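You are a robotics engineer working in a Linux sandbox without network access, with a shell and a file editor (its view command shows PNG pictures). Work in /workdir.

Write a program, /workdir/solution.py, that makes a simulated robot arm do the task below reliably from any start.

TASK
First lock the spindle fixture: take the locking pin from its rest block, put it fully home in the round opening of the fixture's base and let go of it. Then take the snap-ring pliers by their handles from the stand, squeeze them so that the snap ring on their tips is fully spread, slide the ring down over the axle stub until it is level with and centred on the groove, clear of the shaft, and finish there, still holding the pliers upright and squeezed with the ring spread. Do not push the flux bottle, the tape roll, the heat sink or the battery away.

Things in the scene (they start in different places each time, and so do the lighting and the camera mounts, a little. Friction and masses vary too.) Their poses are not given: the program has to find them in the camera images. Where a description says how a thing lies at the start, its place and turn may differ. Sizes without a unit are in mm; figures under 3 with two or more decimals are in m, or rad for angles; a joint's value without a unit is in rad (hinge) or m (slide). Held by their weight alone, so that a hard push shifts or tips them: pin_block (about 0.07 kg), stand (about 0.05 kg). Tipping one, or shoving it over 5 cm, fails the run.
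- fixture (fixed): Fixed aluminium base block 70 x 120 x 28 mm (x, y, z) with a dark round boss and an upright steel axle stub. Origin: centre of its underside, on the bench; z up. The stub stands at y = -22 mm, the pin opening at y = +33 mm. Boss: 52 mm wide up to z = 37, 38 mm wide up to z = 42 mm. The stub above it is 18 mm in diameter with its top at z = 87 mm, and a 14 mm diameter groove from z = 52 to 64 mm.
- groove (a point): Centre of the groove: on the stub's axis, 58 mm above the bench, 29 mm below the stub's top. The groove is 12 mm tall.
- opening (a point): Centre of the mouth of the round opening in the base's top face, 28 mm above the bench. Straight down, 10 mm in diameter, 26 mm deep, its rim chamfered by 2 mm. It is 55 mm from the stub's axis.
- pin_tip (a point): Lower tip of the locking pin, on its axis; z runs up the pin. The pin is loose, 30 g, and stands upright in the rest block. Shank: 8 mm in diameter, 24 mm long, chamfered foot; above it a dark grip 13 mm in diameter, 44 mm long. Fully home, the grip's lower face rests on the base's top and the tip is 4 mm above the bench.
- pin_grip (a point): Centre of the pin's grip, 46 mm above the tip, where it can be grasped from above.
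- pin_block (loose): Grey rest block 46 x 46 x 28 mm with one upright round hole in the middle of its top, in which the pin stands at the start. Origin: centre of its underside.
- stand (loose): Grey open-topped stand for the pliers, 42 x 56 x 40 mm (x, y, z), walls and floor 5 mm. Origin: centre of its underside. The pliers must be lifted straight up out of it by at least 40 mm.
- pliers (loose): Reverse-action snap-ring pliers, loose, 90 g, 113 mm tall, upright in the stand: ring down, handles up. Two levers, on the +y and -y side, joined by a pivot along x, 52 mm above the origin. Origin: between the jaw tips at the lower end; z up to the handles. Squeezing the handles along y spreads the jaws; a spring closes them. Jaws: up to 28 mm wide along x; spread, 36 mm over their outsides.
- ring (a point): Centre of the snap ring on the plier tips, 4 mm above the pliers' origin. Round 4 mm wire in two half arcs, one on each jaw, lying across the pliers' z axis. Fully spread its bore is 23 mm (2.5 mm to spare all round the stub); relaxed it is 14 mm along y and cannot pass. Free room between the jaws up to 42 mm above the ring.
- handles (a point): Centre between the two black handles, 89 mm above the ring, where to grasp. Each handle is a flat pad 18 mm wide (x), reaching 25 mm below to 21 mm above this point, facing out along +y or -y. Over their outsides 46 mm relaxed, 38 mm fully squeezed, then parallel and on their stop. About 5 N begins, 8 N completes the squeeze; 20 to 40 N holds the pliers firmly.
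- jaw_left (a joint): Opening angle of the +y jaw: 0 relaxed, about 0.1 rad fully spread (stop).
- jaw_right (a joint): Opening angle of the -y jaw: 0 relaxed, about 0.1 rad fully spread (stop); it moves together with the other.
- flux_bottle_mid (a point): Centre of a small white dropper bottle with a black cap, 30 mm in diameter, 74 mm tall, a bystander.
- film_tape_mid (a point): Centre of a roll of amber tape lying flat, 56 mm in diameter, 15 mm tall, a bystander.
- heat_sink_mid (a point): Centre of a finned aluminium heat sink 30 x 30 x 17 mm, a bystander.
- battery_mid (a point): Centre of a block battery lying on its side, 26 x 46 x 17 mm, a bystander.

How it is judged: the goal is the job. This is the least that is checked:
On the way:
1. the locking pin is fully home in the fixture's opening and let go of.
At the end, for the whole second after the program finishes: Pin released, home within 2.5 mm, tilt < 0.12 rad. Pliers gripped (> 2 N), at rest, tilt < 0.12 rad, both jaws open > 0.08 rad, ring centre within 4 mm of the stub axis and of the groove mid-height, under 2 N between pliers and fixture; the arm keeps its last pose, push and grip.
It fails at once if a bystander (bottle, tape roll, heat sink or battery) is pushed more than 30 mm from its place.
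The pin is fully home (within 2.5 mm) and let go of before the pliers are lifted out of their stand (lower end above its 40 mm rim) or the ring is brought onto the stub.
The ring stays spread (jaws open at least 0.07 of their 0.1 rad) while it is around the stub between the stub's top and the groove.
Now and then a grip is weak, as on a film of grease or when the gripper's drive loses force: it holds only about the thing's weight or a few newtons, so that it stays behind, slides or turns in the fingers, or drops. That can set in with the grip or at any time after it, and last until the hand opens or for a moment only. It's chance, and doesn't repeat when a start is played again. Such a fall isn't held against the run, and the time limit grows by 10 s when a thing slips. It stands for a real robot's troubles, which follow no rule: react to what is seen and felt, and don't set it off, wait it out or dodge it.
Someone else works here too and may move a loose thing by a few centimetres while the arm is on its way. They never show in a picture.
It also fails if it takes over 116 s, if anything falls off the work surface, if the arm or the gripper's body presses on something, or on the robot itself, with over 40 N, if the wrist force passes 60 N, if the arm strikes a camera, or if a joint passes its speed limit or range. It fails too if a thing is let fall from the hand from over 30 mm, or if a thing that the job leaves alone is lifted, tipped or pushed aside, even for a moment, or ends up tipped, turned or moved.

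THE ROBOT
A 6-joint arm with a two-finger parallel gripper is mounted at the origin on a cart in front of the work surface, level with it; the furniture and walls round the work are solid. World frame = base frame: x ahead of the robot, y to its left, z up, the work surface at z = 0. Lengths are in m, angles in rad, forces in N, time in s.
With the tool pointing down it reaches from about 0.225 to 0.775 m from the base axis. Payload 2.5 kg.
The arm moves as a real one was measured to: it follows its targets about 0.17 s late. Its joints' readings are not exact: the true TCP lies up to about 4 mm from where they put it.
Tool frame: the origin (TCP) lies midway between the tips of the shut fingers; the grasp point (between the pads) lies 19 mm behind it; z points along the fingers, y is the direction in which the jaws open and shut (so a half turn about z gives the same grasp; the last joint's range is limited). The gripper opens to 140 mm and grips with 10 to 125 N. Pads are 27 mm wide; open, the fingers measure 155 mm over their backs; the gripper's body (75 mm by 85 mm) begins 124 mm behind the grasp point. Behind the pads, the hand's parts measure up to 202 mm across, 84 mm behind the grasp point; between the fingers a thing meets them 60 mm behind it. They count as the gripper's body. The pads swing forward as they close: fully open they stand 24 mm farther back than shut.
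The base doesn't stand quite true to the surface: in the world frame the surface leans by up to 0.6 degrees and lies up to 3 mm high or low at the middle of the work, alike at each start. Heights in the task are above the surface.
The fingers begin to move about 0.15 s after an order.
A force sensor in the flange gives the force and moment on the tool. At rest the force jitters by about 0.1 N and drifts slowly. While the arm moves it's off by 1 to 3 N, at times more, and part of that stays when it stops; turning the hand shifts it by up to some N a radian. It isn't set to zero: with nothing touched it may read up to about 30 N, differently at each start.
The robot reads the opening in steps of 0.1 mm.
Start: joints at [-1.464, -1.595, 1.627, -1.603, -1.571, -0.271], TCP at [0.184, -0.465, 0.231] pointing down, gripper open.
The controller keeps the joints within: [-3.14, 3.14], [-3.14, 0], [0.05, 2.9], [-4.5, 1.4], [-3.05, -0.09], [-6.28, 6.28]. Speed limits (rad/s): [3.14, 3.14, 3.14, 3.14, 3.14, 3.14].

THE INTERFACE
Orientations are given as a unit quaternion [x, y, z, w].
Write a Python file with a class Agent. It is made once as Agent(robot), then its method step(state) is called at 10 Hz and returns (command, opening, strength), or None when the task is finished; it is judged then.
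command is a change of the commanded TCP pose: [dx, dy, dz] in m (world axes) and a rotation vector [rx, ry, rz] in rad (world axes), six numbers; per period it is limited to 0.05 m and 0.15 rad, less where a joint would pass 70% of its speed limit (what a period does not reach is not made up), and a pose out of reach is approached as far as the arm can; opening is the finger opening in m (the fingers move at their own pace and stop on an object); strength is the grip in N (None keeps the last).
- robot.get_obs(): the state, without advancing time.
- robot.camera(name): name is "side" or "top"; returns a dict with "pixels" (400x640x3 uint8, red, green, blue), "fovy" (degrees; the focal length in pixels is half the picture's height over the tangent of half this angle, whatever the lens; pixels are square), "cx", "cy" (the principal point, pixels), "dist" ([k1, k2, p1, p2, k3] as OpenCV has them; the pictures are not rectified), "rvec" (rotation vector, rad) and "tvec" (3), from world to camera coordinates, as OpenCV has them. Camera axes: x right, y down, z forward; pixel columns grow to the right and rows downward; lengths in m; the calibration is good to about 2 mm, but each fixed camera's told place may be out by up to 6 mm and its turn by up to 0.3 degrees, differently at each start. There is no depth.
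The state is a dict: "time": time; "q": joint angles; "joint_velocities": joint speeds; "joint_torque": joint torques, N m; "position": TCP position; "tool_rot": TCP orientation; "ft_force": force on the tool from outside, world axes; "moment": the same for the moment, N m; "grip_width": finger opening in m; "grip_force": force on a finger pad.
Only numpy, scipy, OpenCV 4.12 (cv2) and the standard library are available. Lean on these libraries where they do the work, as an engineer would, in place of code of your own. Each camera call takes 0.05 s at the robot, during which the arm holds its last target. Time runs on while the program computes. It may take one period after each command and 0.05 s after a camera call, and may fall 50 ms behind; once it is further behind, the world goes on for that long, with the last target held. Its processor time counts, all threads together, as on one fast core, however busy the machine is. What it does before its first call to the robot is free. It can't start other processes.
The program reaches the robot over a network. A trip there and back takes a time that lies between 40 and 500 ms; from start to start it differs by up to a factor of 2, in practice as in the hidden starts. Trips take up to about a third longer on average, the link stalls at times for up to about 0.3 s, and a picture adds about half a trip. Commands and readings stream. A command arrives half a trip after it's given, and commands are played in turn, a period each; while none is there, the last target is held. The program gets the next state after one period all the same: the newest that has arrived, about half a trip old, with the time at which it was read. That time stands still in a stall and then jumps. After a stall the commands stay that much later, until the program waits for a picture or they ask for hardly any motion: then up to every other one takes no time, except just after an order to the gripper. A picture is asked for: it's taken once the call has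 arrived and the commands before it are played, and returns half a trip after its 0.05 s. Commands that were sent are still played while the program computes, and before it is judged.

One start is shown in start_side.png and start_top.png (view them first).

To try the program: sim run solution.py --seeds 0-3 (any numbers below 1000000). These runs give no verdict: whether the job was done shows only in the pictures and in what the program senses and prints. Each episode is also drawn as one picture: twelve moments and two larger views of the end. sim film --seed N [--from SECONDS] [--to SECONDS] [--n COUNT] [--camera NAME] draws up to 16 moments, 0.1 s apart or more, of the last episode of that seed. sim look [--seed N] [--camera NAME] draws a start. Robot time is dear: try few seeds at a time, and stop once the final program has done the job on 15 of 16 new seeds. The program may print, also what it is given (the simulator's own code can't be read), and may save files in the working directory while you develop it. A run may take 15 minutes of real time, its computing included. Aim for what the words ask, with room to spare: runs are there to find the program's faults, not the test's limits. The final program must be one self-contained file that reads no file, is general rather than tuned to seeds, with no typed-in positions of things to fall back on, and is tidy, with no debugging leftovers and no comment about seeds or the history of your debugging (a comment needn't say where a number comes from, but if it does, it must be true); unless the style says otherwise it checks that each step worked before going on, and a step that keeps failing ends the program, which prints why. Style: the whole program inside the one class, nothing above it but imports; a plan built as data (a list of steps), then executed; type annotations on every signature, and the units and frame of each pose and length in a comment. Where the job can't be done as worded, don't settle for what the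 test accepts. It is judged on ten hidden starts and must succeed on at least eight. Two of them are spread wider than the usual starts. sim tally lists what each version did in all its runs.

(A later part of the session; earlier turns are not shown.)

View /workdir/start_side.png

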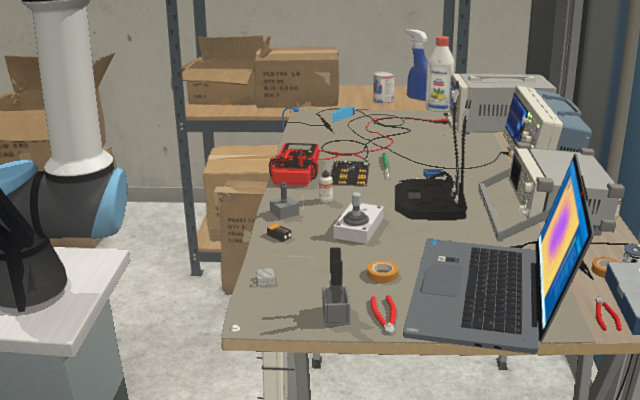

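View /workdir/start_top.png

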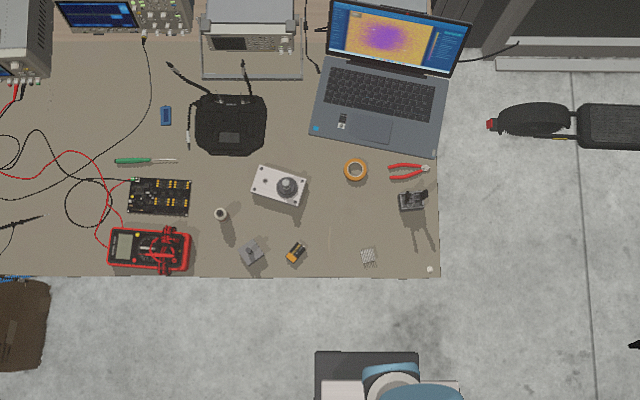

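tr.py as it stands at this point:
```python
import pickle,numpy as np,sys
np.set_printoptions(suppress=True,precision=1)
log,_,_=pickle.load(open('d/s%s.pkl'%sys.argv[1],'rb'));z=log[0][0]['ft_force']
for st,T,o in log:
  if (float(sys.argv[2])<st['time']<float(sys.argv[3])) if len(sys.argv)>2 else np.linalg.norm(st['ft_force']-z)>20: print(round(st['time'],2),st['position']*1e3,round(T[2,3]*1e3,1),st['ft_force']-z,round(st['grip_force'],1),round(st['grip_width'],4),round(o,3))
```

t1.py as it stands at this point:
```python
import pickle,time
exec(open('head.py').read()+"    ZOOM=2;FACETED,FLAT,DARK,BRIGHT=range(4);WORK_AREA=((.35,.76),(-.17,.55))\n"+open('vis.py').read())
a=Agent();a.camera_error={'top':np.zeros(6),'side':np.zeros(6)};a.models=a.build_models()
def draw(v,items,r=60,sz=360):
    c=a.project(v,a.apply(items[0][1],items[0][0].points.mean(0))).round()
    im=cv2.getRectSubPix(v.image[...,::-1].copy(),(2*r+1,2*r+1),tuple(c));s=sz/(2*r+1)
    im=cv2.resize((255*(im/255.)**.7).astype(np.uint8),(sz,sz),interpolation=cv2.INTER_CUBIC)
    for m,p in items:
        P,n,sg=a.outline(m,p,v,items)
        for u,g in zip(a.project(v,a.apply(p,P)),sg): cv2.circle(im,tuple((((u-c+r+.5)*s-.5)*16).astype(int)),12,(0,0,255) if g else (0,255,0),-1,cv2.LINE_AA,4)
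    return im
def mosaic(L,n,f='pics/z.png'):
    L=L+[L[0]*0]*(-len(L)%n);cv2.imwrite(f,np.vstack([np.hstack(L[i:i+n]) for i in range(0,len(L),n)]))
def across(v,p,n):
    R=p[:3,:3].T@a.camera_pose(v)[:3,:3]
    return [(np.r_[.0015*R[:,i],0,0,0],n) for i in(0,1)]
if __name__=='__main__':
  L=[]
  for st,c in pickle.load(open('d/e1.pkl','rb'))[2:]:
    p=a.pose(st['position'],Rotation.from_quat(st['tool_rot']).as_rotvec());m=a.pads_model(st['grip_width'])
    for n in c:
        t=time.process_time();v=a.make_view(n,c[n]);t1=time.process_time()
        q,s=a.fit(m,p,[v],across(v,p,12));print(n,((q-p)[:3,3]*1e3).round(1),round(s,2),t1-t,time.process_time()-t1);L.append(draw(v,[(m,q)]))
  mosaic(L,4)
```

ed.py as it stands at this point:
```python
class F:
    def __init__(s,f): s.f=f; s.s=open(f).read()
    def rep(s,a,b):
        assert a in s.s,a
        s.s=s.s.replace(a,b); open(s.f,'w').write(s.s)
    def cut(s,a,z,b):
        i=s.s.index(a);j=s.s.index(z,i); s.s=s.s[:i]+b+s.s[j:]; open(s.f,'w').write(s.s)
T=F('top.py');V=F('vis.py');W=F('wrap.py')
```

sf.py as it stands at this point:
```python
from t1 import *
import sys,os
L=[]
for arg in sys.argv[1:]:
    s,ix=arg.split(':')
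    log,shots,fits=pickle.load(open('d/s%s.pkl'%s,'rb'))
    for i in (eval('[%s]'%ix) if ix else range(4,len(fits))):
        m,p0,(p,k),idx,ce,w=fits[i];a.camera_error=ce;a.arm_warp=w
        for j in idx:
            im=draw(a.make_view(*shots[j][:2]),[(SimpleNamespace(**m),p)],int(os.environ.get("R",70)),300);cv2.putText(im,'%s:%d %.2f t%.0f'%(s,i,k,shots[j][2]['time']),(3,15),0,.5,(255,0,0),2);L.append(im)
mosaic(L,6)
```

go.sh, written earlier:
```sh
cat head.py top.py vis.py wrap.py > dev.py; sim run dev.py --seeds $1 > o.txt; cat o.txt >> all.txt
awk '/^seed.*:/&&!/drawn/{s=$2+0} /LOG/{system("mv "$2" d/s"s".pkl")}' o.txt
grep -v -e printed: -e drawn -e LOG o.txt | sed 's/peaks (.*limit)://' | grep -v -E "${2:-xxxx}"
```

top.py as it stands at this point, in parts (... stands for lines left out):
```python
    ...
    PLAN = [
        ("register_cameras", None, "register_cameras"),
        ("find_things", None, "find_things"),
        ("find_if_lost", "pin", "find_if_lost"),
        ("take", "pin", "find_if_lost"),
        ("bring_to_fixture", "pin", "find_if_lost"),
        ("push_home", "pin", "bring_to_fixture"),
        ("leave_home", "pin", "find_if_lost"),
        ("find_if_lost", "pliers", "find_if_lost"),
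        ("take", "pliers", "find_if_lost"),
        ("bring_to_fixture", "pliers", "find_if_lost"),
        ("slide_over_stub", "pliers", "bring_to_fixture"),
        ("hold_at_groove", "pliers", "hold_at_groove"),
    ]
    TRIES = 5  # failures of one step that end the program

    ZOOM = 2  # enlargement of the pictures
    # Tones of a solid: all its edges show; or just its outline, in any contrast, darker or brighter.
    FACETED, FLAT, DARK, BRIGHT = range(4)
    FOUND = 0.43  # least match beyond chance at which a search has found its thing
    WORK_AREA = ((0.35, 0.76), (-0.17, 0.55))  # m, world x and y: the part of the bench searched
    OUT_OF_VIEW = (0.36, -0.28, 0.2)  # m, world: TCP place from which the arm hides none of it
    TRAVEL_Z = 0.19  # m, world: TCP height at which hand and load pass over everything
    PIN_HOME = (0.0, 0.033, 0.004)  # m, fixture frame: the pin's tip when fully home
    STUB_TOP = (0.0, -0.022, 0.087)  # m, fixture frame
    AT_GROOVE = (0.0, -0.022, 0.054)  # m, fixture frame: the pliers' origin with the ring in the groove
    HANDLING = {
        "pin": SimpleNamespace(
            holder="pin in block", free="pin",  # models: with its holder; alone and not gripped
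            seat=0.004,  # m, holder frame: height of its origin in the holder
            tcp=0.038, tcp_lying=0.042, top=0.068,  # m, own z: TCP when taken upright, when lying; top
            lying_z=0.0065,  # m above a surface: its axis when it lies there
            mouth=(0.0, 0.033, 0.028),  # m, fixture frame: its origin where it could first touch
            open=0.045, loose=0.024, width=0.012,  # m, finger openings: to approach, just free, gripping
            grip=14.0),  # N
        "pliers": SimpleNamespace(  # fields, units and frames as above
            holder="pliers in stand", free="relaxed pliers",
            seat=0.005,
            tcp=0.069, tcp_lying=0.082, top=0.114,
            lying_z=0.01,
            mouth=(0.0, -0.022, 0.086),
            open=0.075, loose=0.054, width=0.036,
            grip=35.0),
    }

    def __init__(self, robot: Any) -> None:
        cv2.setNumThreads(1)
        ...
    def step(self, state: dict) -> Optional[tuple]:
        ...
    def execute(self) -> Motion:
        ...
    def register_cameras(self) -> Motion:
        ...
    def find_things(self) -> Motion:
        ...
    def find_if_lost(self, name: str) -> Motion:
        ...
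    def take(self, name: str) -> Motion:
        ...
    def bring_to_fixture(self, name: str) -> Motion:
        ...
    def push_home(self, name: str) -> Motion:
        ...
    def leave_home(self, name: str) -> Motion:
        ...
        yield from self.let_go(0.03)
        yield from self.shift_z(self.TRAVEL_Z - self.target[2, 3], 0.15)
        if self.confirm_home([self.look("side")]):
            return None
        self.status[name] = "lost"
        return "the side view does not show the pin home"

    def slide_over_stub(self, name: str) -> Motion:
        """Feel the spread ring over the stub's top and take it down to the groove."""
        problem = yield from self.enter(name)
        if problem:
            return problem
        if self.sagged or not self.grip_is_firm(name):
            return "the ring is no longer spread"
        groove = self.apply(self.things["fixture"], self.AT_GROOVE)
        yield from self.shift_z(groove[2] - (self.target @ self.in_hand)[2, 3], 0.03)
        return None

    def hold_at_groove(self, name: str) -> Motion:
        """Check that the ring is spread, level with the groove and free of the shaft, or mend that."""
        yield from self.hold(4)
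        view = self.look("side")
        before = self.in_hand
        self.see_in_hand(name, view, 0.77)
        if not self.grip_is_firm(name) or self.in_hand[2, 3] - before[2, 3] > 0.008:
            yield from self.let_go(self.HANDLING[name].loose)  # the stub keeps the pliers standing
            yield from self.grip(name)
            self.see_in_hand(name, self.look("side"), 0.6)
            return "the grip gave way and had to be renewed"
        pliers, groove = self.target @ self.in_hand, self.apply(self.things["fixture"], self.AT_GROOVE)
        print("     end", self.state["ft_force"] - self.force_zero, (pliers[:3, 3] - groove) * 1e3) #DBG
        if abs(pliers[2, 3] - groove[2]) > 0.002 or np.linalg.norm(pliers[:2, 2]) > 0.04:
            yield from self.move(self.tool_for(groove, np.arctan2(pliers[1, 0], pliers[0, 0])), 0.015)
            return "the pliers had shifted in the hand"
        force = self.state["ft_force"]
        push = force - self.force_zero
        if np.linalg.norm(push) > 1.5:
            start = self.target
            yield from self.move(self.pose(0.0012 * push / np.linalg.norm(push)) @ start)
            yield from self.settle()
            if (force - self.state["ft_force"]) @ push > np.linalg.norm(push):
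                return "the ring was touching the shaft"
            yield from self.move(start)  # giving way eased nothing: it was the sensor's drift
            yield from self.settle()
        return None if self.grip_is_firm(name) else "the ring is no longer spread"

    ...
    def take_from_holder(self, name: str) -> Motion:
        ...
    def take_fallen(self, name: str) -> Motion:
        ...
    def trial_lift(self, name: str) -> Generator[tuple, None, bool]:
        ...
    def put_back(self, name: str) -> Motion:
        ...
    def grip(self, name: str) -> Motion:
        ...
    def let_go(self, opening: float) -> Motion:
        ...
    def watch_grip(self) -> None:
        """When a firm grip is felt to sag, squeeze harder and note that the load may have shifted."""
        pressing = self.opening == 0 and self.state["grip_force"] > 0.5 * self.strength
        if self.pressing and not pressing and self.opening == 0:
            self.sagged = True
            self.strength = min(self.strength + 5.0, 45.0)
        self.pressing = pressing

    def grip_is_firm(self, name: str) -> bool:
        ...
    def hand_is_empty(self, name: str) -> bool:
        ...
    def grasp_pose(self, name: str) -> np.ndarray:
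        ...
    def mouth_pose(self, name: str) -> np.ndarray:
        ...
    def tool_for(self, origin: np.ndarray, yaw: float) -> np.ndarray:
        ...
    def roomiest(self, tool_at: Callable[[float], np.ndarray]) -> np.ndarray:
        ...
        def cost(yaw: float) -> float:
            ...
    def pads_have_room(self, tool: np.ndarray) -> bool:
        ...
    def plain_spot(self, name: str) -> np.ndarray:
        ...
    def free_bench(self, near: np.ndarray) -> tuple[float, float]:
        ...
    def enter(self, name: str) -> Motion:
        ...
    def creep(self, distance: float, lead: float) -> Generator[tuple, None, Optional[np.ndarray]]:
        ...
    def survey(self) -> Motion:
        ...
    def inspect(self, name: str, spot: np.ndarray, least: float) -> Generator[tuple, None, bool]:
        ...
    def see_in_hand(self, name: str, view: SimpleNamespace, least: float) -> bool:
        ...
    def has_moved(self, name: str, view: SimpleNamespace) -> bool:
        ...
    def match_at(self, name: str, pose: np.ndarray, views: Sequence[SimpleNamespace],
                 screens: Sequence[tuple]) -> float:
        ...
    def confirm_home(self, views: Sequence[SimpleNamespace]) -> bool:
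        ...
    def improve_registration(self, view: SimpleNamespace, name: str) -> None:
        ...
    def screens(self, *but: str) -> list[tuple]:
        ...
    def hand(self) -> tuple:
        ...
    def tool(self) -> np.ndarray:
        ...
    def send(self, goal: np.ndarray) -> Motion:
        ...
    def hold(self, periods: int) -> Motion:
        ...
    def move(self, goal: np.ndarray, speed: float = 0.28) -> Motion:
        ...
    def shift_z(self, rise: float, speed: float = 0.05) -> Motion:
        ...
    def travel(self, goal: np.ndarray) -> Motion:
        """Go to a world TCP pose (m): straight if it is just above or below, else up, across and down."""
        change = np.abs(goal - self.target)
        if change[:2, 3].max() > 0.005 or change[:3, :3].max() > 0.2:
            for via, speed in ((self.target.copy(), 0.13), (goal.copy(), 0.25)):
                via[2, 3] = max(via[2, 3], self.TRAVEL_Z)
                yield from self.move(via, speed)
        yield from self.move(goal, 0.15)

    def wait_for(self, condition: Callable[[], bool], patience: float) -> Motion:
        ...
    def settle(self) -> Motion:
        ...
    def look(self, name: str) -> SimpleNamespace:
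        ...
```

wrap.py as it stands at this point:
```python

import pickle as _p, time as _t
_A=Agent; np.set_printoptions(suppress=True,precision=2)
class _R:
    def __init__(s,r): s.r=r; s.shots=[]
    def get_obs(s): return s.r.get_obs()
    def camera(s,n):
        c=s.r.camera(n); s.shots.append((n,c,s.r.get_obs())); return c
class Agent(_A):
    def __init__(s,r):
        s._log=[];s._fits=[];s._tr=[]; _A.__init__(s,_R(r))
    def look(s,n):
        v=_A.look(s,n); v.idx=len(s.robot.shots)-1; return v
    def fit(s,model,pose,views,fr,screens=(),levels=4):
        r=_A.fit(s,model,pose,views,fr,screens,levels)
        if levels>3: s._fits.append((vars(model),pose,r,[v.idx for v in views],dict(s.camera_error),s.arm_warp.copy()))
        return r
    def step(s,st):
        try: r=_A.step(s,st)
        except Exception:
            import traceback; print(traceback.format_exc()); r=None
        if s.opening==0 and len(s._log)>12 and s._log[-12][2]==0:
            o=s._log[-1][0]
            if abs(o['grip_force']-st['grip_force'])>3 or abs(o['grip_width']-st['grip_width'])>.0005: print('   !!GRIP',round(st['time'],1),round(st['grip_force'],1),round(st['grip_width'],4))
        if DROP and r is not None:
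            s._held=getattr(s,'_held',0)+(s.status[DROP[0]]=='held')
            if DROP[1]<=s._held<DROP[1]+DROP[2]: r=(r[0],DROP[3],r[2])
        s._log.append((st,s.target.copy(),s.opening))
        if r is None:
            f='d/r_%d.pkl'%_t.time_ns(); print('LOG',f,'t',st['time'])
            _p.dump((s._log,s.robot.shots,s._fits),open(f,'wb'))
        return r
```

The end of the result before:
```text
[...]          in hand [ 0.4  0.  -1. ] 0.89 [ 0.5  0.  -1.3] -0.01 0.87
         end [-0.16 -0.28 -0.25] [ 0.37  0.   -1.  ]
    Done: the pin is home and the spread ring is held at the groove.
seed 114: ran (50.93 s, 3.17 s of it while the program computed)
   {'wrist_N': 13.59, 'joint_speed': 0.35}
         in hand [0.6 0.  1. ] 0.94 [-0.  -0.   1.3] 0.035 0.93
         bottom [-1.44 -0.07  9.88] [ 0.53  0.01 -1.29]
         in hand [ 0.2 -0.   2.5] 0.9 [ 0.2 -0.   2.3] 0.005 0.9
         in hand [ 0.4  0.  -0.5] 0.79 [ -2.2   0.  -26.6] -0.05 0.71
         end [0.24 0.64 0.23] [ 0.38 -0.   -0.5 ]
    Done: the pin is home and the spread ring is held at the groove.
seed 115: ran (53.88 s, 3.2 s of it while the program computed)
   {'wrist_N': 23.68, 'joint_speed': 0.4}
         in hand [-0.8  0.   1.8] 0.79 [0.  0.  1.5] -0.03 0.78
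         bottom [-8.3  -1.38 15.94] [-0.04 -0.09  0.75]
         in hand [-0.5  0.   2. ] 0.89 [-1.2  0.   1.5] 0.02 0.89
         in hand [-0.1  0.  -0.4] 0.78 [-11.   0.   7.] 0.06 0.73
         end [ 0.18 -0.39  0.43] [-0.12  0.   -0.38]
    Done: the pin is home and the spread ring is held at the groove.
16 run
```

```bash
cd /workdir; python3 tr.py 106 18.6 21.2 | cut -c1-80; grep -A25 'seed 109:' o.txt | grep -E 'found|still'; grep still o.txt | awk '{print $NF/$(NF-1), $0}' | sort -n | head -3; grep 'home [0-9]' o.txt
cat > probe.py <<'E'

_B=Agent
class Agent(_B):
    def execute(s):
        yield from _B.execute(s)
        T=s.target.copy();out=[]
        for d,a,b in(((1,0,0),1.5,7),((-1,0,0),1.5,7),((0,1,0),1.5,7),((0,-1,0),1.5,7),((0,0,-1),8,17)):
            d=np.array(d,float)
            yield from s.move(s.pose(d*a/1e3)@T); yield from s.settle(); z=s.state['ft_force']; r=None
            for k in np.arange(a,b+1.5,.15):
                yield from s.send(s.pose(d*k/1e3)@T)
                if (z-s.state['ft_force'])@d>2: r=round(float((s.state['position']-T[:3,3])@d*1e3),1);break
            out.append(r); yield from s.move(T)
        print('PROBE +x -x +y -y down',out)
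E
cat head.py top.py vis.py probe.py | grep -v '#DBG' > dev2.py; sim run dev2.py --seeds 116-120 | grep -v -e drawn -e printed; python3 - <<'E'
import sys;sys.path.insert(0,'.')
from t1 import *
L=[]
for s in range(100,116):
    log,shots,fits=pickle.load(open('d/s%d.pkl'%s,'rb'));a.camera_error,a.arm_warp=fits[-1][4:]
    n,c,st=shots[-1];v=a.make_view(n,c);u=a.project(v,st['position']-[0,0,.055]).round()
    L.append(cv2.resize(cv2.getRectSubPix(v.image[...,::-1].copy(),(101,131),tuple(u)),None,fx=3,fy=3,interpolation=cv2.INTER_CUBIC))
mosaic(L,6)
E
```

View /workdir/pics/z.png

```text
18.68 [605.2  16.1  43. ] 43.0 [-2.1 -1.3  0.9] 0.0 0.0151 0.0
18.78 [605.2  16.1  43.1] 44.2 [-2.3 -1.1  2.1] 16.1 0.012 0.0
18.87 [605.2  16.1  43.1] 47.0 [-2.4 -1.4  1.6] 16.1 0.012 0.0
18.97 [605.2  16.1  43.1] 49.8 [-2.4 -1.4  1.3] 14.4 0.0121 0.0
19.06 [605.2  16.1  43. ] 51.0 [-2.2 -1.6  1.3] 4.1 0.0126 0.0
19.1 [605.2  16.1  43. ] 51.0 [-2.2 -1.2  1.4] 3.9 0.0126 0.0
19.28 [605.2  16.1  43. ] 51.0 [-2.4 -1.2  1.3] 3.9 0.0126 0.0
19.38 [605.2  16.1  43. ] 51.0 [-2.1 -1.1  1.6] 3.9 0.0126 0.0
19.44 [605.2  16.1  43. ] 51.0 [-2.  -1.2  1.4] 3.9 0.0126 0.0
19.54 [605.2  16.1  43.1] 51.0 [-2.5 -1.3  0.7] 3.8 0.0126 0.0
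19.69 [605.1  16.1  44.5] 51.0 [-2.  -2.   0.1] 3.8 0.0126 0.0
19.78 [605.1  16.1  46.6] 51.0 [-2.  -2.4  0.5] 3.8 0.0126 0.0
19.88 [605.2  16.1  48.9] 51.0 [-2.6 -1.8  0.7] 3.8 0.0126 0.0
19.98 [605.2  16.1  50.3] 51.0 [-1.6 -1.4  0. ] 3.8 0.0126 0.0
20.02 [605.2  16.1  50.5] 51.0 [-1.7 -0.8 -0.2] 3.8 0.0126 0.0
20.12 [605.2  16.1  50.8] 51.0 [-1.9 -1.6 -0.1] 3.8 0.0126 0.024
20.3 [605.2  16.1  51. ] 51.0 [-1.7 -2.  -0.1] 3.8 0.0126 0.024
20.38 [605.2  16.1  51. ] 51.0 [-1.7 -1.7 -0.3] 3.8 0.0126 0.024
20.47 [605.2  16.1  51. ] 51.0 [-2.  -1.9 -0.2] 3.8 0.0126 0.024
20.57 [605.2  16.1  51. ] 51.0 [-1.6 -1.7 -0. ] 3.8 0.0126 0.024
20.68 [605.2  16.1  51. ] 51.0 [-1.7 -1.7  0. ] 3.8 0.0126 0.024
20.77 [605.2  16.1  51. ] 51.0 [-2.  -1.8 -0.1] 3.8 0.0126 0.024
20.87 [605.2  16.1  51. ] 51.0 [-2.1 -1.9  0. ] 3.8 0.0126 0.024
20.97 [605.2  16.1  51. ] 54.1 [-2.  -1.7  0.2] 0.0 0.0234 0.045
21.07 [605.2  16.1  51. ] 62.8 [-1.6 -1.3  0.1] 0.0 0.024 0.045
21.17 [605.2  16.1  51. ] 74.5 [-1.5 -1.7  0.2] 0.0 0.024 0.045
21.19 [605.2  16.1  51. ] 86.2 [-1.8 -1.3 -0.2] 0.0 0.024 0.045
         found pliers in stand [499.5 332.   -3.8] 0.16 0.54
         found fixture [643.5 192.6  -0.4] -0.16 0.79
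         found pin in block [589.2  25.6   0.9] 0.35 0.76
         still [0.  1.3 0. ] 0.92 0.89
0.878378          still [0.  0.8 0. ] 0.74 0.65
0.911111          still [0.2 0.  0. ] 0.9 0.82
0.923913          still [-0.3  0.8  0. ] 0.92 0.85
         home 0.98 [0.9  0.7  0.69 0.64 0.62 0.63 0.65] True
         home 0.46 [0.51 0.43 0.27 0.15 0.16 0.12 0.1 ] True
         home 0.96 [0.79 0.67 0.67 0.57 0.58 0.55 0.59] True
         home 0.96 [0.92 0.7  0.75 0.65 0.59 0.59 0.62] True
         home 0.93 [0.84 0.7  0.68 0.66 0.56 0.6  0.55] True
         home 0.79 [0.59 0.23 0.13 0.07 0.09 0.08 0.  ] True
         home 0.95 [0.8  0.59 0.59 0.55 0.58 0.47 0.42] True
         home 0.94 [0.84 0.59 0.59 0.57 0.53 0.49 0.5 ] True
         home 0.43 [0.45 0.64 0.68 0.58 0.38 0.34 0.43] True
         home 0.94 [0.9  0.79 0.83 0.55 0.34 0.49 0.53] True
         home 0.76 [0.31 0.4  0.46 0.45 0.41 0.2  0.38] True
         home 0.83 [0.66 0.46 0.39 0.34 0.3  0.26 0.24] True
         home 0.68 [0.64 0.67 0.67 0.65 0.69 0.7  0.67] True
         home 0.78 [0.77 0.31 0.43 0.41 0.32 0.28 0.27] True
         home 0.98 [0.67 0.55 0.57 0.56 0.52 0.52 0.5 ] True
         home 0.84 [0.76 0.51 0.52 0.47 0.47 0.42 0.43] True
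seed 116: ran (73.33 s, 3.6 s of it while the program computed)
  peaks (forces smoothed over 0.04 s; joint_speed as a share of its limit): {'wrist_N': 12.63, 'joint_speed': 0.41}
    Done: the pin is home and the spread ring is held at the groove.
    PROBE +x -x +y -y down [6.6, 5.2, 5.2, 3.2, 10.2]
seed 117: ran (89.05 s, 3.73 s of it while the program computed)
  peaks (forces smoothed over 0.04 s; joint_speed as a share of its limit): {'wrist_N': 21.12, 'joint_speed': 0.45}
    Done: the pin is home and the spread ring is held at the groove.
    PROBE +x -x +y -y down [6.3, 6.8, 4.4, 4.1, 13.1]
seed 118: ran (84.52 s, 3.57 s of it while the program computed)
  peaks (forces smoothed over 0.04 s; joint_speed as a share of its limit): {'wrist_N': 14.15, 'joint_speed': 0.4}
    Done: the pin is home and the spread ring is held at the groove.
    PROBE +x -x +y -y down [6.3, 6.6, 4.3, 4.1, 9.6]
seed 119: ran (74.81 s, 3.54 s of it while the program computed)
  peaks (forces smoothed over 0.04 s; joint_speed as a share of its limit): {'wrist_N': 12.36, 'joint_speed': 0.35}
    Done: the pin is home and the spread ring is held at the groove.
    PROBE +x -x +y -y down [7.2, 5.9, 3.9, 4.3, 9.6]
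seed 120: ran (72.93 s, 3.62 s of it while the program computed)
  peaks (forces smoothed over 0.04 s; joint_speed as a share of its limit): {'wrist_N': 11.97, 'joint_speed': 0.39}
    Done: the pin is home and the spread ring is held at the groove.
    PROBE +x -x +y -y down [5.8, 4.9, 5.9, 2.6, 11.2]
5 run
```

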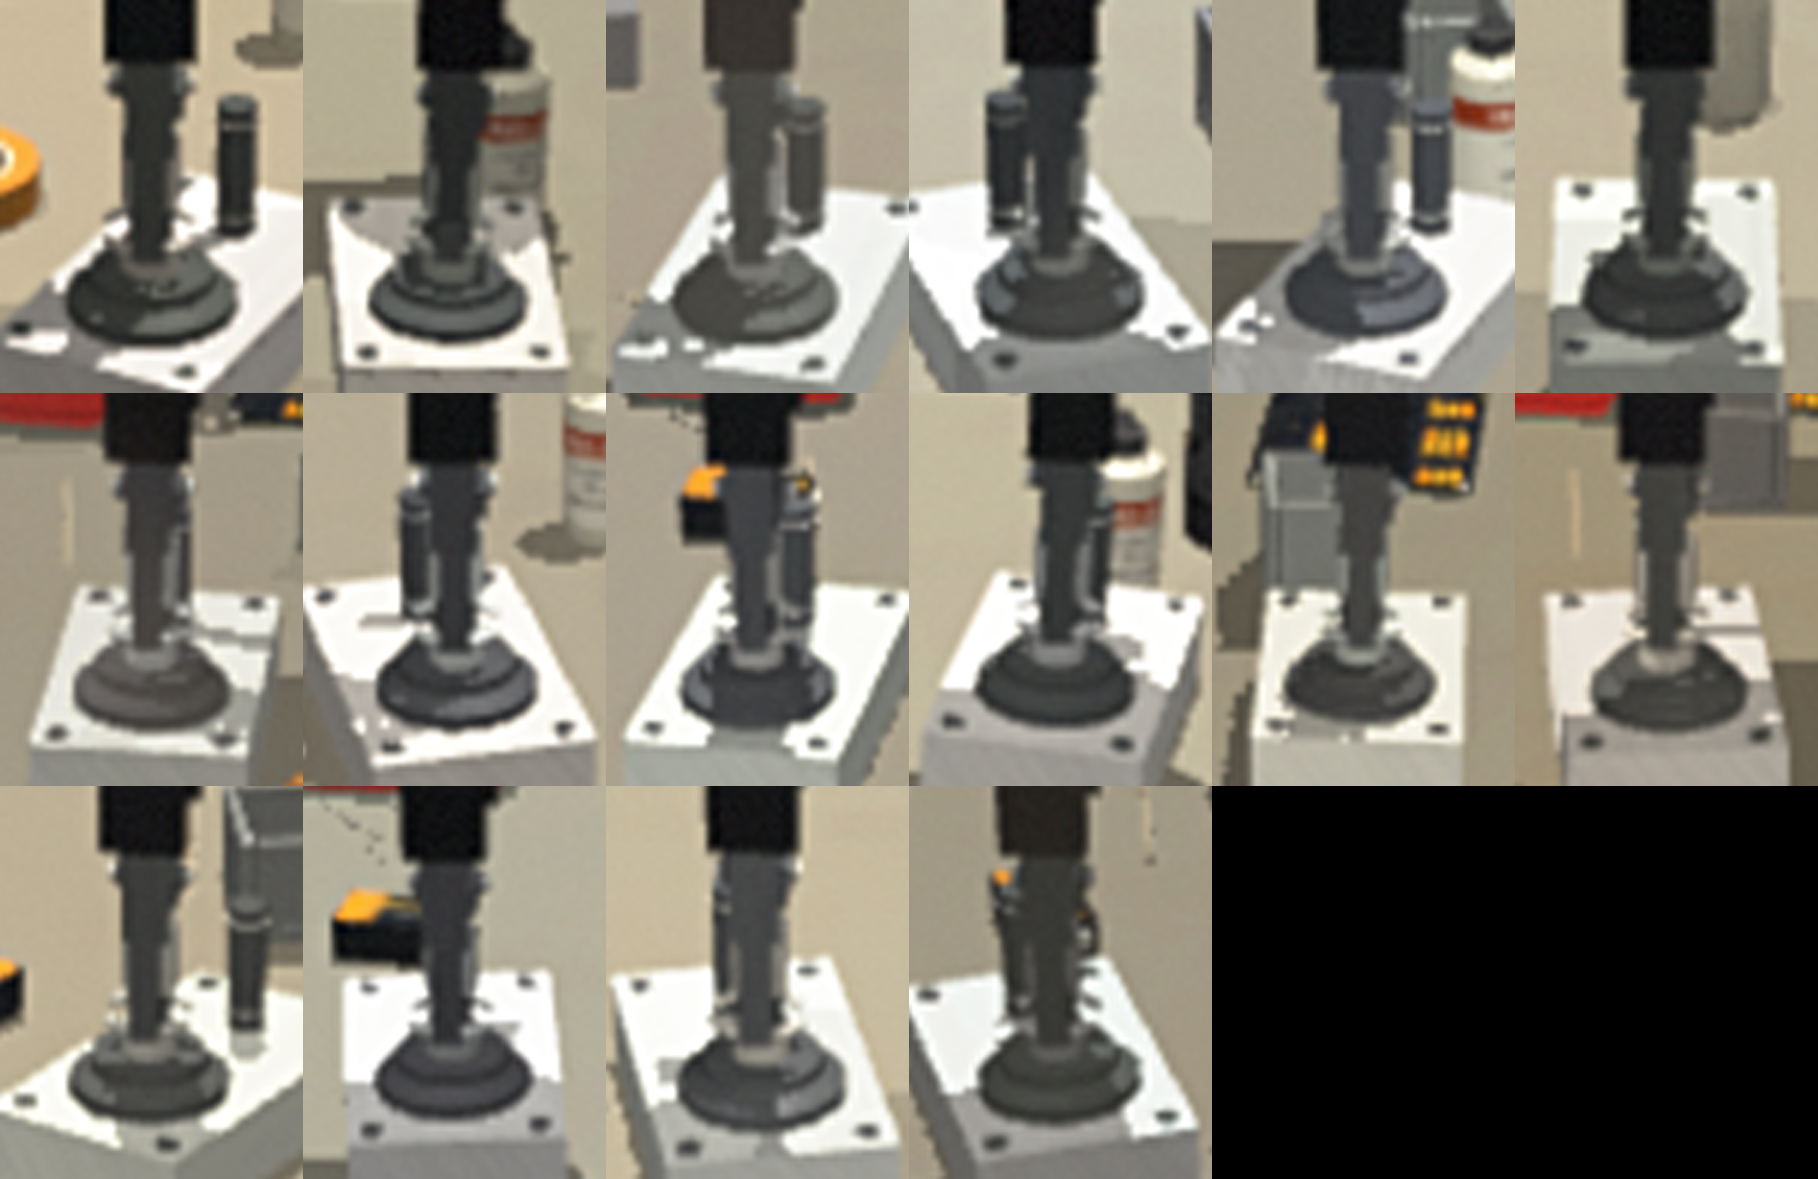

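```bash
cd /workdir; grep -A30 'seed 109:' o.txt | grep -E 'still'; python3 - <<'E'
from ed import *
T.rep("            self.strength = min(self.strength + 5.0, 45.0)\n","")
T.rep("is felt to sag, squeeze harder and note","is felt to sag, note")
T.rep('''        ("slide_over_stub",''','''        ("touch_off", "pliers", "bring_to_fixture"),
        ("slide_over_stub",''')
T.rep("    def slide_over_stub",'''    def touch_off(self, name: str) -> Motion:
        """Rest the rim of the ring lightly on the stub's top, to learn the one's height from the other."""
        touching = self.mouth_pose(name) @ self.in_hand @ self.pose((0.01, 0, 0))  # m, world: the pliers
        yield from self.travel(self.pose((0, 0, 0.004)) @ touching @ np.linalg.inv(self.in_hand))
        yield from self.settle()
        if self.sagged or not self.grip_is_firm(name):
            return f"the grip on the {name} gave way"
        if (yield from self.creep(0.009, 0.0014)) is None:
            return "the ring did not meet the stub's top"
        error = (self.target @ self.in_hand)[2, 3] - touching[2, 3]  # m, world z
        print("     touch", round(error * 1e3, 1)) #DBG
        self.things["fixture"] = self.pose((0, 0, error)) @ self.things["fixture"]
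        yield from self.shift_z(0.003)
        return None

    def slide_over_stub''')
T.rep("mouth=(0.0, -0.022, 0.086)","mouth=(0.0, -0.022, 0.085)")
T.rep("change[:2, 3].max() > 0.005","change[:2, 3].max() > 0.015")
T.rep("groove[2]) > 0.002 or","groove[2]) > 0.0027 or")
W.rep("        if DROP and r is not None:","""        if DROP and DROP[0]=='weak' and r is not None:
            s._held=getattr(s,'_held',0)+(s.status['pliers']=='held'); w=getattr(s,'_w',0)
            if w==0 and s._held and (s._held==DROP[1] or DROP[1]==0 and (s.target@s.in_hand-s.things['fixture'])[2,3]<.0541 and s._held>60): w=1
            if w==1 and s.opening>0: w=2
            s._w=w
            if w==1: r=(r[0],.044,r[2])
        elif DROP and r is not None:""")
E
sed -i 's/in(((1,0,0).*:$/in(((0,0,-1),8,17),):/' probe.py
cat head.py top.py vis.py probe.py > dev2.py; sim run dev2.py --seeds 116-119 | grep -E 'ran|stopp|peak|touch |PROBE| s, |Done'
DROP="('weak',14)" bash go.sh 30-31 'sight|- done|found|still|enter None|home [0-9]|GRIP'; DROP="('weak',0)" bash go.sh 32-33 'sight|- done|found|still|enter None|home [0-9]|GRIP'
```

```text
         still [0.  1.3 0. ] 0.92 0.89
         still [-1.5  7.   0. ] 0.7 0.7
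seed 116: ran (60.02 s, 3.71 s of it while the program computed)
  peaks (forces smoothed over 0.04 s; joint_speed as a share of its limit): {'wrist_N': 11.42, 'joint_speed': 0.41}
         touch 3.3
    Done: the pin is home and the spread ring is held at the groove.
    PROBE +x -x +y -y down [13.5]
seed 117: ran (72.58 s, 3.83 s of it while the program computed)
  peaks (forces smoothed over 0.04 s; joint_speed as a share of its limit): {'wrist_N': 20.33, 'joint_speed': 0.45}
         touch 1.7
    Done: the pin is home and the spread ring is held at the groove.
    PROBE +x -x +y -y down [13.6]
seed 118: ran (70.83 s, 3.98 s of it while the program computed)
  peaks (forces smoothed over 0.04 s; joint_speed as a share of its limit): {'wrist_N': 14.22, 'joint_speed': 0.4}
         touch 3.9
    Done: the pin is home and the spread ring is held at the groove.
    PROBE +x -x +y -y down [13.5]
seed 119: ran (64.07 s, 3.68 s of it while the program computed)
  peaks (forces smoothed over 0.04 s; joint_speed as a share of its limit): {'wrist_N': 13.63, 'joint_speed': 0.35}
         touch 3.9
    Done: the pin is home and the spread ring is held at the groove.
    PROBE +x -x +y -y down [13.1]
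seed 30: ran (82.36 s, 5.25 s of it while the program computed)
   {'wrist_N': 13.24, 'joint_speed': 0.46}
         in hand [-0.5  0.  -1. ] 0.61 [  9.6   0.  -12.7] 0.11 0.82
         in hand [-0.3 -0.  -0.2] 0.85 [-0.4 -0.  -0.3] 0.01 0.84
         bottom [-0.89  0.47  6.07] [0.27 0.01 0.68]
         in hand [-0.4  0.   1. ] 0.79 [-1.9  0.   1. ] 0.045 0.79
         in hand [-0.2  0.  -1.3] 0.79 [-0.7 -0.  -1. ] 0.015 0.77
    53.7 s, bring_to_fixture: the hand had a poor hold on the pliers.
         holder [575.  346.5   1.9] 0.55
         inside 0.7082600891590118
         in hand [-0.5  0.  -0.5] 0.83 [ -3.  -0. -26.] -0.0 0.74
         touch 4.0
         in hand [ 0.1  0.  -1. ] 0.78 [ 30.4   0.  -30.8] -0.272 0.63
         end [0.21 0.25 0.21] [ 0.13 -0.   -1.  ]
    Done: the pin is home and the spread ring is held at the groove.
seed 31: ran (84.8 s, 4.83 s of it while the program computed)
   {'wrist_N': 14.59, 'joint_speed': 0.43}
         in hand [0.5 0.  1.6] 0.63 [15.5  0.  33.2] -0.095 0.08
         in hand [-0.5  0.   1.1] 0.94 [-0.3  0.   1.2] -0.01 0.94
         bottom [ 0.25 -0.83  0.87] [ 0.08  0.02 -4.08]
    39.5 s, leave_home: the side view does not show the pin home.
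         in hand [-0.1  0.   2.8] 0.81 [-0.2  0.   4.7] 0.005 0.85
         in hand [ 0.4  0.  -0.8] 0.92 [ 0.7  0.  -0.7] -0.01 0.92
    59.5 s, bring_to_fixture: the hand had a poor hold on the pliers.
         holder [458.4   0.3  -0.2] 0.6
         inside 0.8149734437465668
         in hand [-0.6  0.   2.7] 0.81 [-0.7  0.   4. ] 0.005 0.81
         touch 4.1
         in hand [-0.5 -0.  -2.4] 0.8 [-0.3 -0.  -2.5] -0.01 0.83
         end [-0.81  0.47  0.06] [-0.5   0.   -2.37]
    Done: the pin is home and the spread ring is held at the groove.
2 run
seed 32: ran (85.03 s, 4.61 s of it while the program computed)
   {'wrist_N': 16.47, 'joint_speed': 0.39}
         in hand [ 0.9 -0.  -1.1] 0.67 [ 1.3  0.  -1. ] -0.03 0.66
         in hand [ 0.5 -0.   0.6] 0.94 [0.4 0.  0.7] 0.005 0.94
         bottom [-0.9  -0.24  7.14] [0.2  0.08 1.86]
         in hand [-1.5  0.   1.7] 0.77 [-1.5  0.   1.8] -0.0 0.78
         touch 2.8
         in hand [0.4 0.  0.5] 0.88 [0.2 0.  0.5] 0.005 0.87
         in hand [ 0.6  0.  -0.6] 0.62 [ -1.7   0.  -20.3] 0.025 0.61
    63.3 s, hold_at_groove: the grip gave way and had to be renewed.
         in hand [0. 0. 0.] 0.61 [ -2.1  -0.  -18.3] 0.02 0.6
         in hand [ 0.  -0.  -0.1] 0.61 [ -2.9  -0.  -18. ] 0.03 0.6
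    68.4 s, hold_at_groove: the grip gave way and had to be renewed.
         in hand [0.  0.  0.1] 0.62 [ -2.4  -0.  -23. ] 0.025 0.6
         in hand [0.  0.  0.1] 0.61 [ -2.4   0.  -23. ] 0.025 0.6
    73.4 s, hold_at_groove: the grip gave way and had to be renewed.
         in hand [ 0. -0.  0.] 0.6 [ -2.1  -0.  -18. ] 0.02 0.6
         in hand [-0.1  0.   0. ] 0.6 [ -2.2   0.  -18. ] 0.02 0.61
    78.4 s, hold_at_groove: the grip gave way and had to be renewed.
         in hand [ 0.1  0.  -0.1] 0.61 [ -1.9   0.  -18.3] 0.02 0.6
         in hand [ 0.1  0.  -0. ] 0.61 [ -2.1  -0.  -18. ] 0.02 0.61
    83.4 s, hold_at_groove: the grip gave way and had to be renewed.
    Giving up: hold_at_groove has failed 5 times.
seed 33: ran (65.48 s, 4.03 s of it while the program computed)
   {'wrist_N': 13.88, 'joint_speed': 0.36}
         in hand [ 0.3 -0.   0.3] 0.64 [-11.   -0.  -16.5] 0.07 0.41
         in hand [ 0.3 -0.   0.1] 0.84 [-0.  -0.   0.2] 0.025 0.86
         bottom [-0.37 -1.19  7.04] [ 0.28  0.11 -0.49]
         in hand [-1.  0.  0.] 0.81 [-1.2  0.   0.2] 0.015 0.81
         touch 2.7
         in hand [ 0.5 -0.  -0.3] 0.7 [ 0.5 -0.  -0.3] -0.01 0.74
         in hand [ 0.1  0.  -2.1] 0.72 [-0.3  0.  -1.5] 0.015 0.74
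    62.7 s, hold_at_groove: the grip gave way and had to be renewed.
         in hand [ 0.  0. -0.] 0.71 [ 0.  0. -0.] -0.0 0.71
         end [ 0.22 -0.71  1.27] [ 0.12  0.   -2.12]
    Done: the pin is home and the spread ring is held at the groove.
2 run
```

```bash
cd /workdir; python3 tr.py 32 57 69 | awk 'NR%4==0'; echo; python3 tr.py 31 28 37 | awk 'NR%5==0'; grep -A32 'seed 31:' all.txt | grep 'home '; R=80 python3 sf.py 32:-25,-23,-21,-19,-17,-1 33:-8,-6,-4,-2 30:12,13
```

View /workdir/pics/z.png

```text
57.38 [472.  259.5 149.7] 147.8 [ 1.2 -0.2 -0.7] 34.3 0.0362 0.0
57.73 [472.  259.5 149.6] 136.1 [ 1.4  0.4 -0.5] 34.3 0.0362 0.0
58.2 [472.1 259.5 146. ] 124.4 [ 1.8  0.2 -0.1] 34.3 0.0362 0.0
58.57 [472.1 259.5 134.8] 122.6 [ 2.2  0.3 -0.4] 34.3 0.0362 0.0
59.78 [472.  259.5 122.6] 122.6 [ 1.6  0.4 -0.1] 4.2 0.044 0.054
60.26 [472.  259.5 122.6] 122.6 [ 1.   0.1 -0.6] 4.2 0.044 0.054
60.66 [472.1 259.5 122.6] 122.6 [1.6 0.4 0.5] 0.0 0.054 0.03
61.02 [472.1 259.5 122.6] 122.6 [1.2 0.3 0.5] 0.0 0.0481 0.0
61.4 [472.1 259.5 122.6] 122.6 [ 1.5 -0.1  0.3] 0.0 0.0159 0.0
61.81 [472.1 259.5 122.6] 122.6 [ 1.6 -0.   0.5] 0.0 0.0 0.0
62.2 [472.1 259.5 122.6] 122.6 [ 1.4 -0.1  0.8] 0.0 0.0 0.0
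63.48 [472.1 259.5 122.6] 122.6 [1.2 0.  0.2] 0.0 0.0 0.0
64.62 [472.1 259.5 122.6] 122.6 [ 1.2 -0.   0.5] 0.0 0.0 0.054
65.03 [472.1 259.5 122.6] 122.6 [1.1 0.1 0.6] 0.0 0.0 0.054
65.43 [472.1 259.5 122.6] 122.6 [1.  0.3 0.5] 0.0 0.054 0.048
65.81 [472.1 259.5 122.6] 122.6 [1.1 0.2 0.7] 0.0 0.054 0.0
66.22 [472.1 259.5 122.6] 122.6 [1.4 0.1 0.5] 0.0 0.042 0.0
66.59 [472.1 259.5 122.6] 122.6 [1.3 0.3 0.4] 0.0 0.0003 0.0
66.94 [472.1 259.5 122.6] 122.6 [ 1.3 -0.   0.4] 0.0 0.0 0.0
67.42 [472.1 259.5 122.6] 122.6 [1.2 0.3 0.6] 0.0 0.0 0.0
68.68 [472.1 259.5 122.6] 122.6 [ 1.2 -0.2  0.2] 0.0 0.0 0.0

28.44 [522.6 188.   70.5] 68.1 [-3.2 -0.6 -0.6] 9.6 0.0123 0.0
28.93 [522.6 188.   68.1] 66.3 [-3.4 -0.3  0.3] 9.6 0.0123 0.0
29.43 [522.6 188.   67.2] 64.8 [-2.9 -0.3  0.6] 9.6 0.0123 0.0
29.93 [522.6 188.   65.5] 63.1 [-3.1 -0.9  0.1] 9.6 0.0123 0.0
30.43 [522.6 188.   63.4] 61.1 [-2.8 -0.4 -0. ] 9.6 0.0123 0.0
30.84 [522.6 188.   62.1] 61.1 [-2.7 -0.5  0.2] 9.6 0.0123 0.0
31.37 [522.6 188.   61.1] 54.1 [-3.8 -0.7  0. ] 9.6 0.0123 0.0
31.86 [522.7 188.   59.4] 44.1 [-3.2 -0.4  0.2] 9.6 0.0123 0.0
32.41 [522.6 188.   46.2] 44.1 [-2.7 -1.2 -0.4] 9.6 0.0123 0.0
32.91 [522.6 188.   44.1] 42.8 [-3.9 -1.6  0.4] 9.6 0.0123 0.0
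33.4 [522.6 188.   43.4] 42.1 [-3.8 -1.1 -0.3] 9.6 0.0123 0.0
33.94 [522.6 188.   42.5] 41.2 [-3.5 -0.5 -0.1] 9.6 0.0123 0.0
34.39 [522.6 188.   41.5] 40.2 [-2.9 -0.4  0.3] 9.6 0.0123 0.0
34.9 [522.7 188.1  40.5] 39.2 [-2.9 -0.5  1.7] 9.9 0.0123 0.0
35.43 [522.7 188.1  39.7] 38.4 [-3.6 -0.6  2.2] 10.1 0.0123 0.0
35.94 [522.7 188.1  38.8] 37.5 [-2.7 -1.   1.1] 9.6 0.0124 0.0
36.39 [522.7 188.   38. ] 36.7 [-3.4 -0.7  1.2] 9.6 0.0124 0.0
36.92 [522.7 188.   37. ] 36.6 [-2.6 -0.7  1.3] 9.6 0.0124 0.03
     36.9 s push_home pin - done
         home 0.38 [0.37 0.39 0.36 0.31 0.42 0.43 0.44] False
         home 0.67 [0.66 0.68 0.67 0.63 0.68 0.67 0.66] False
     43.2 s push_home pin - done
     43.2 s leave_home pin - done
```

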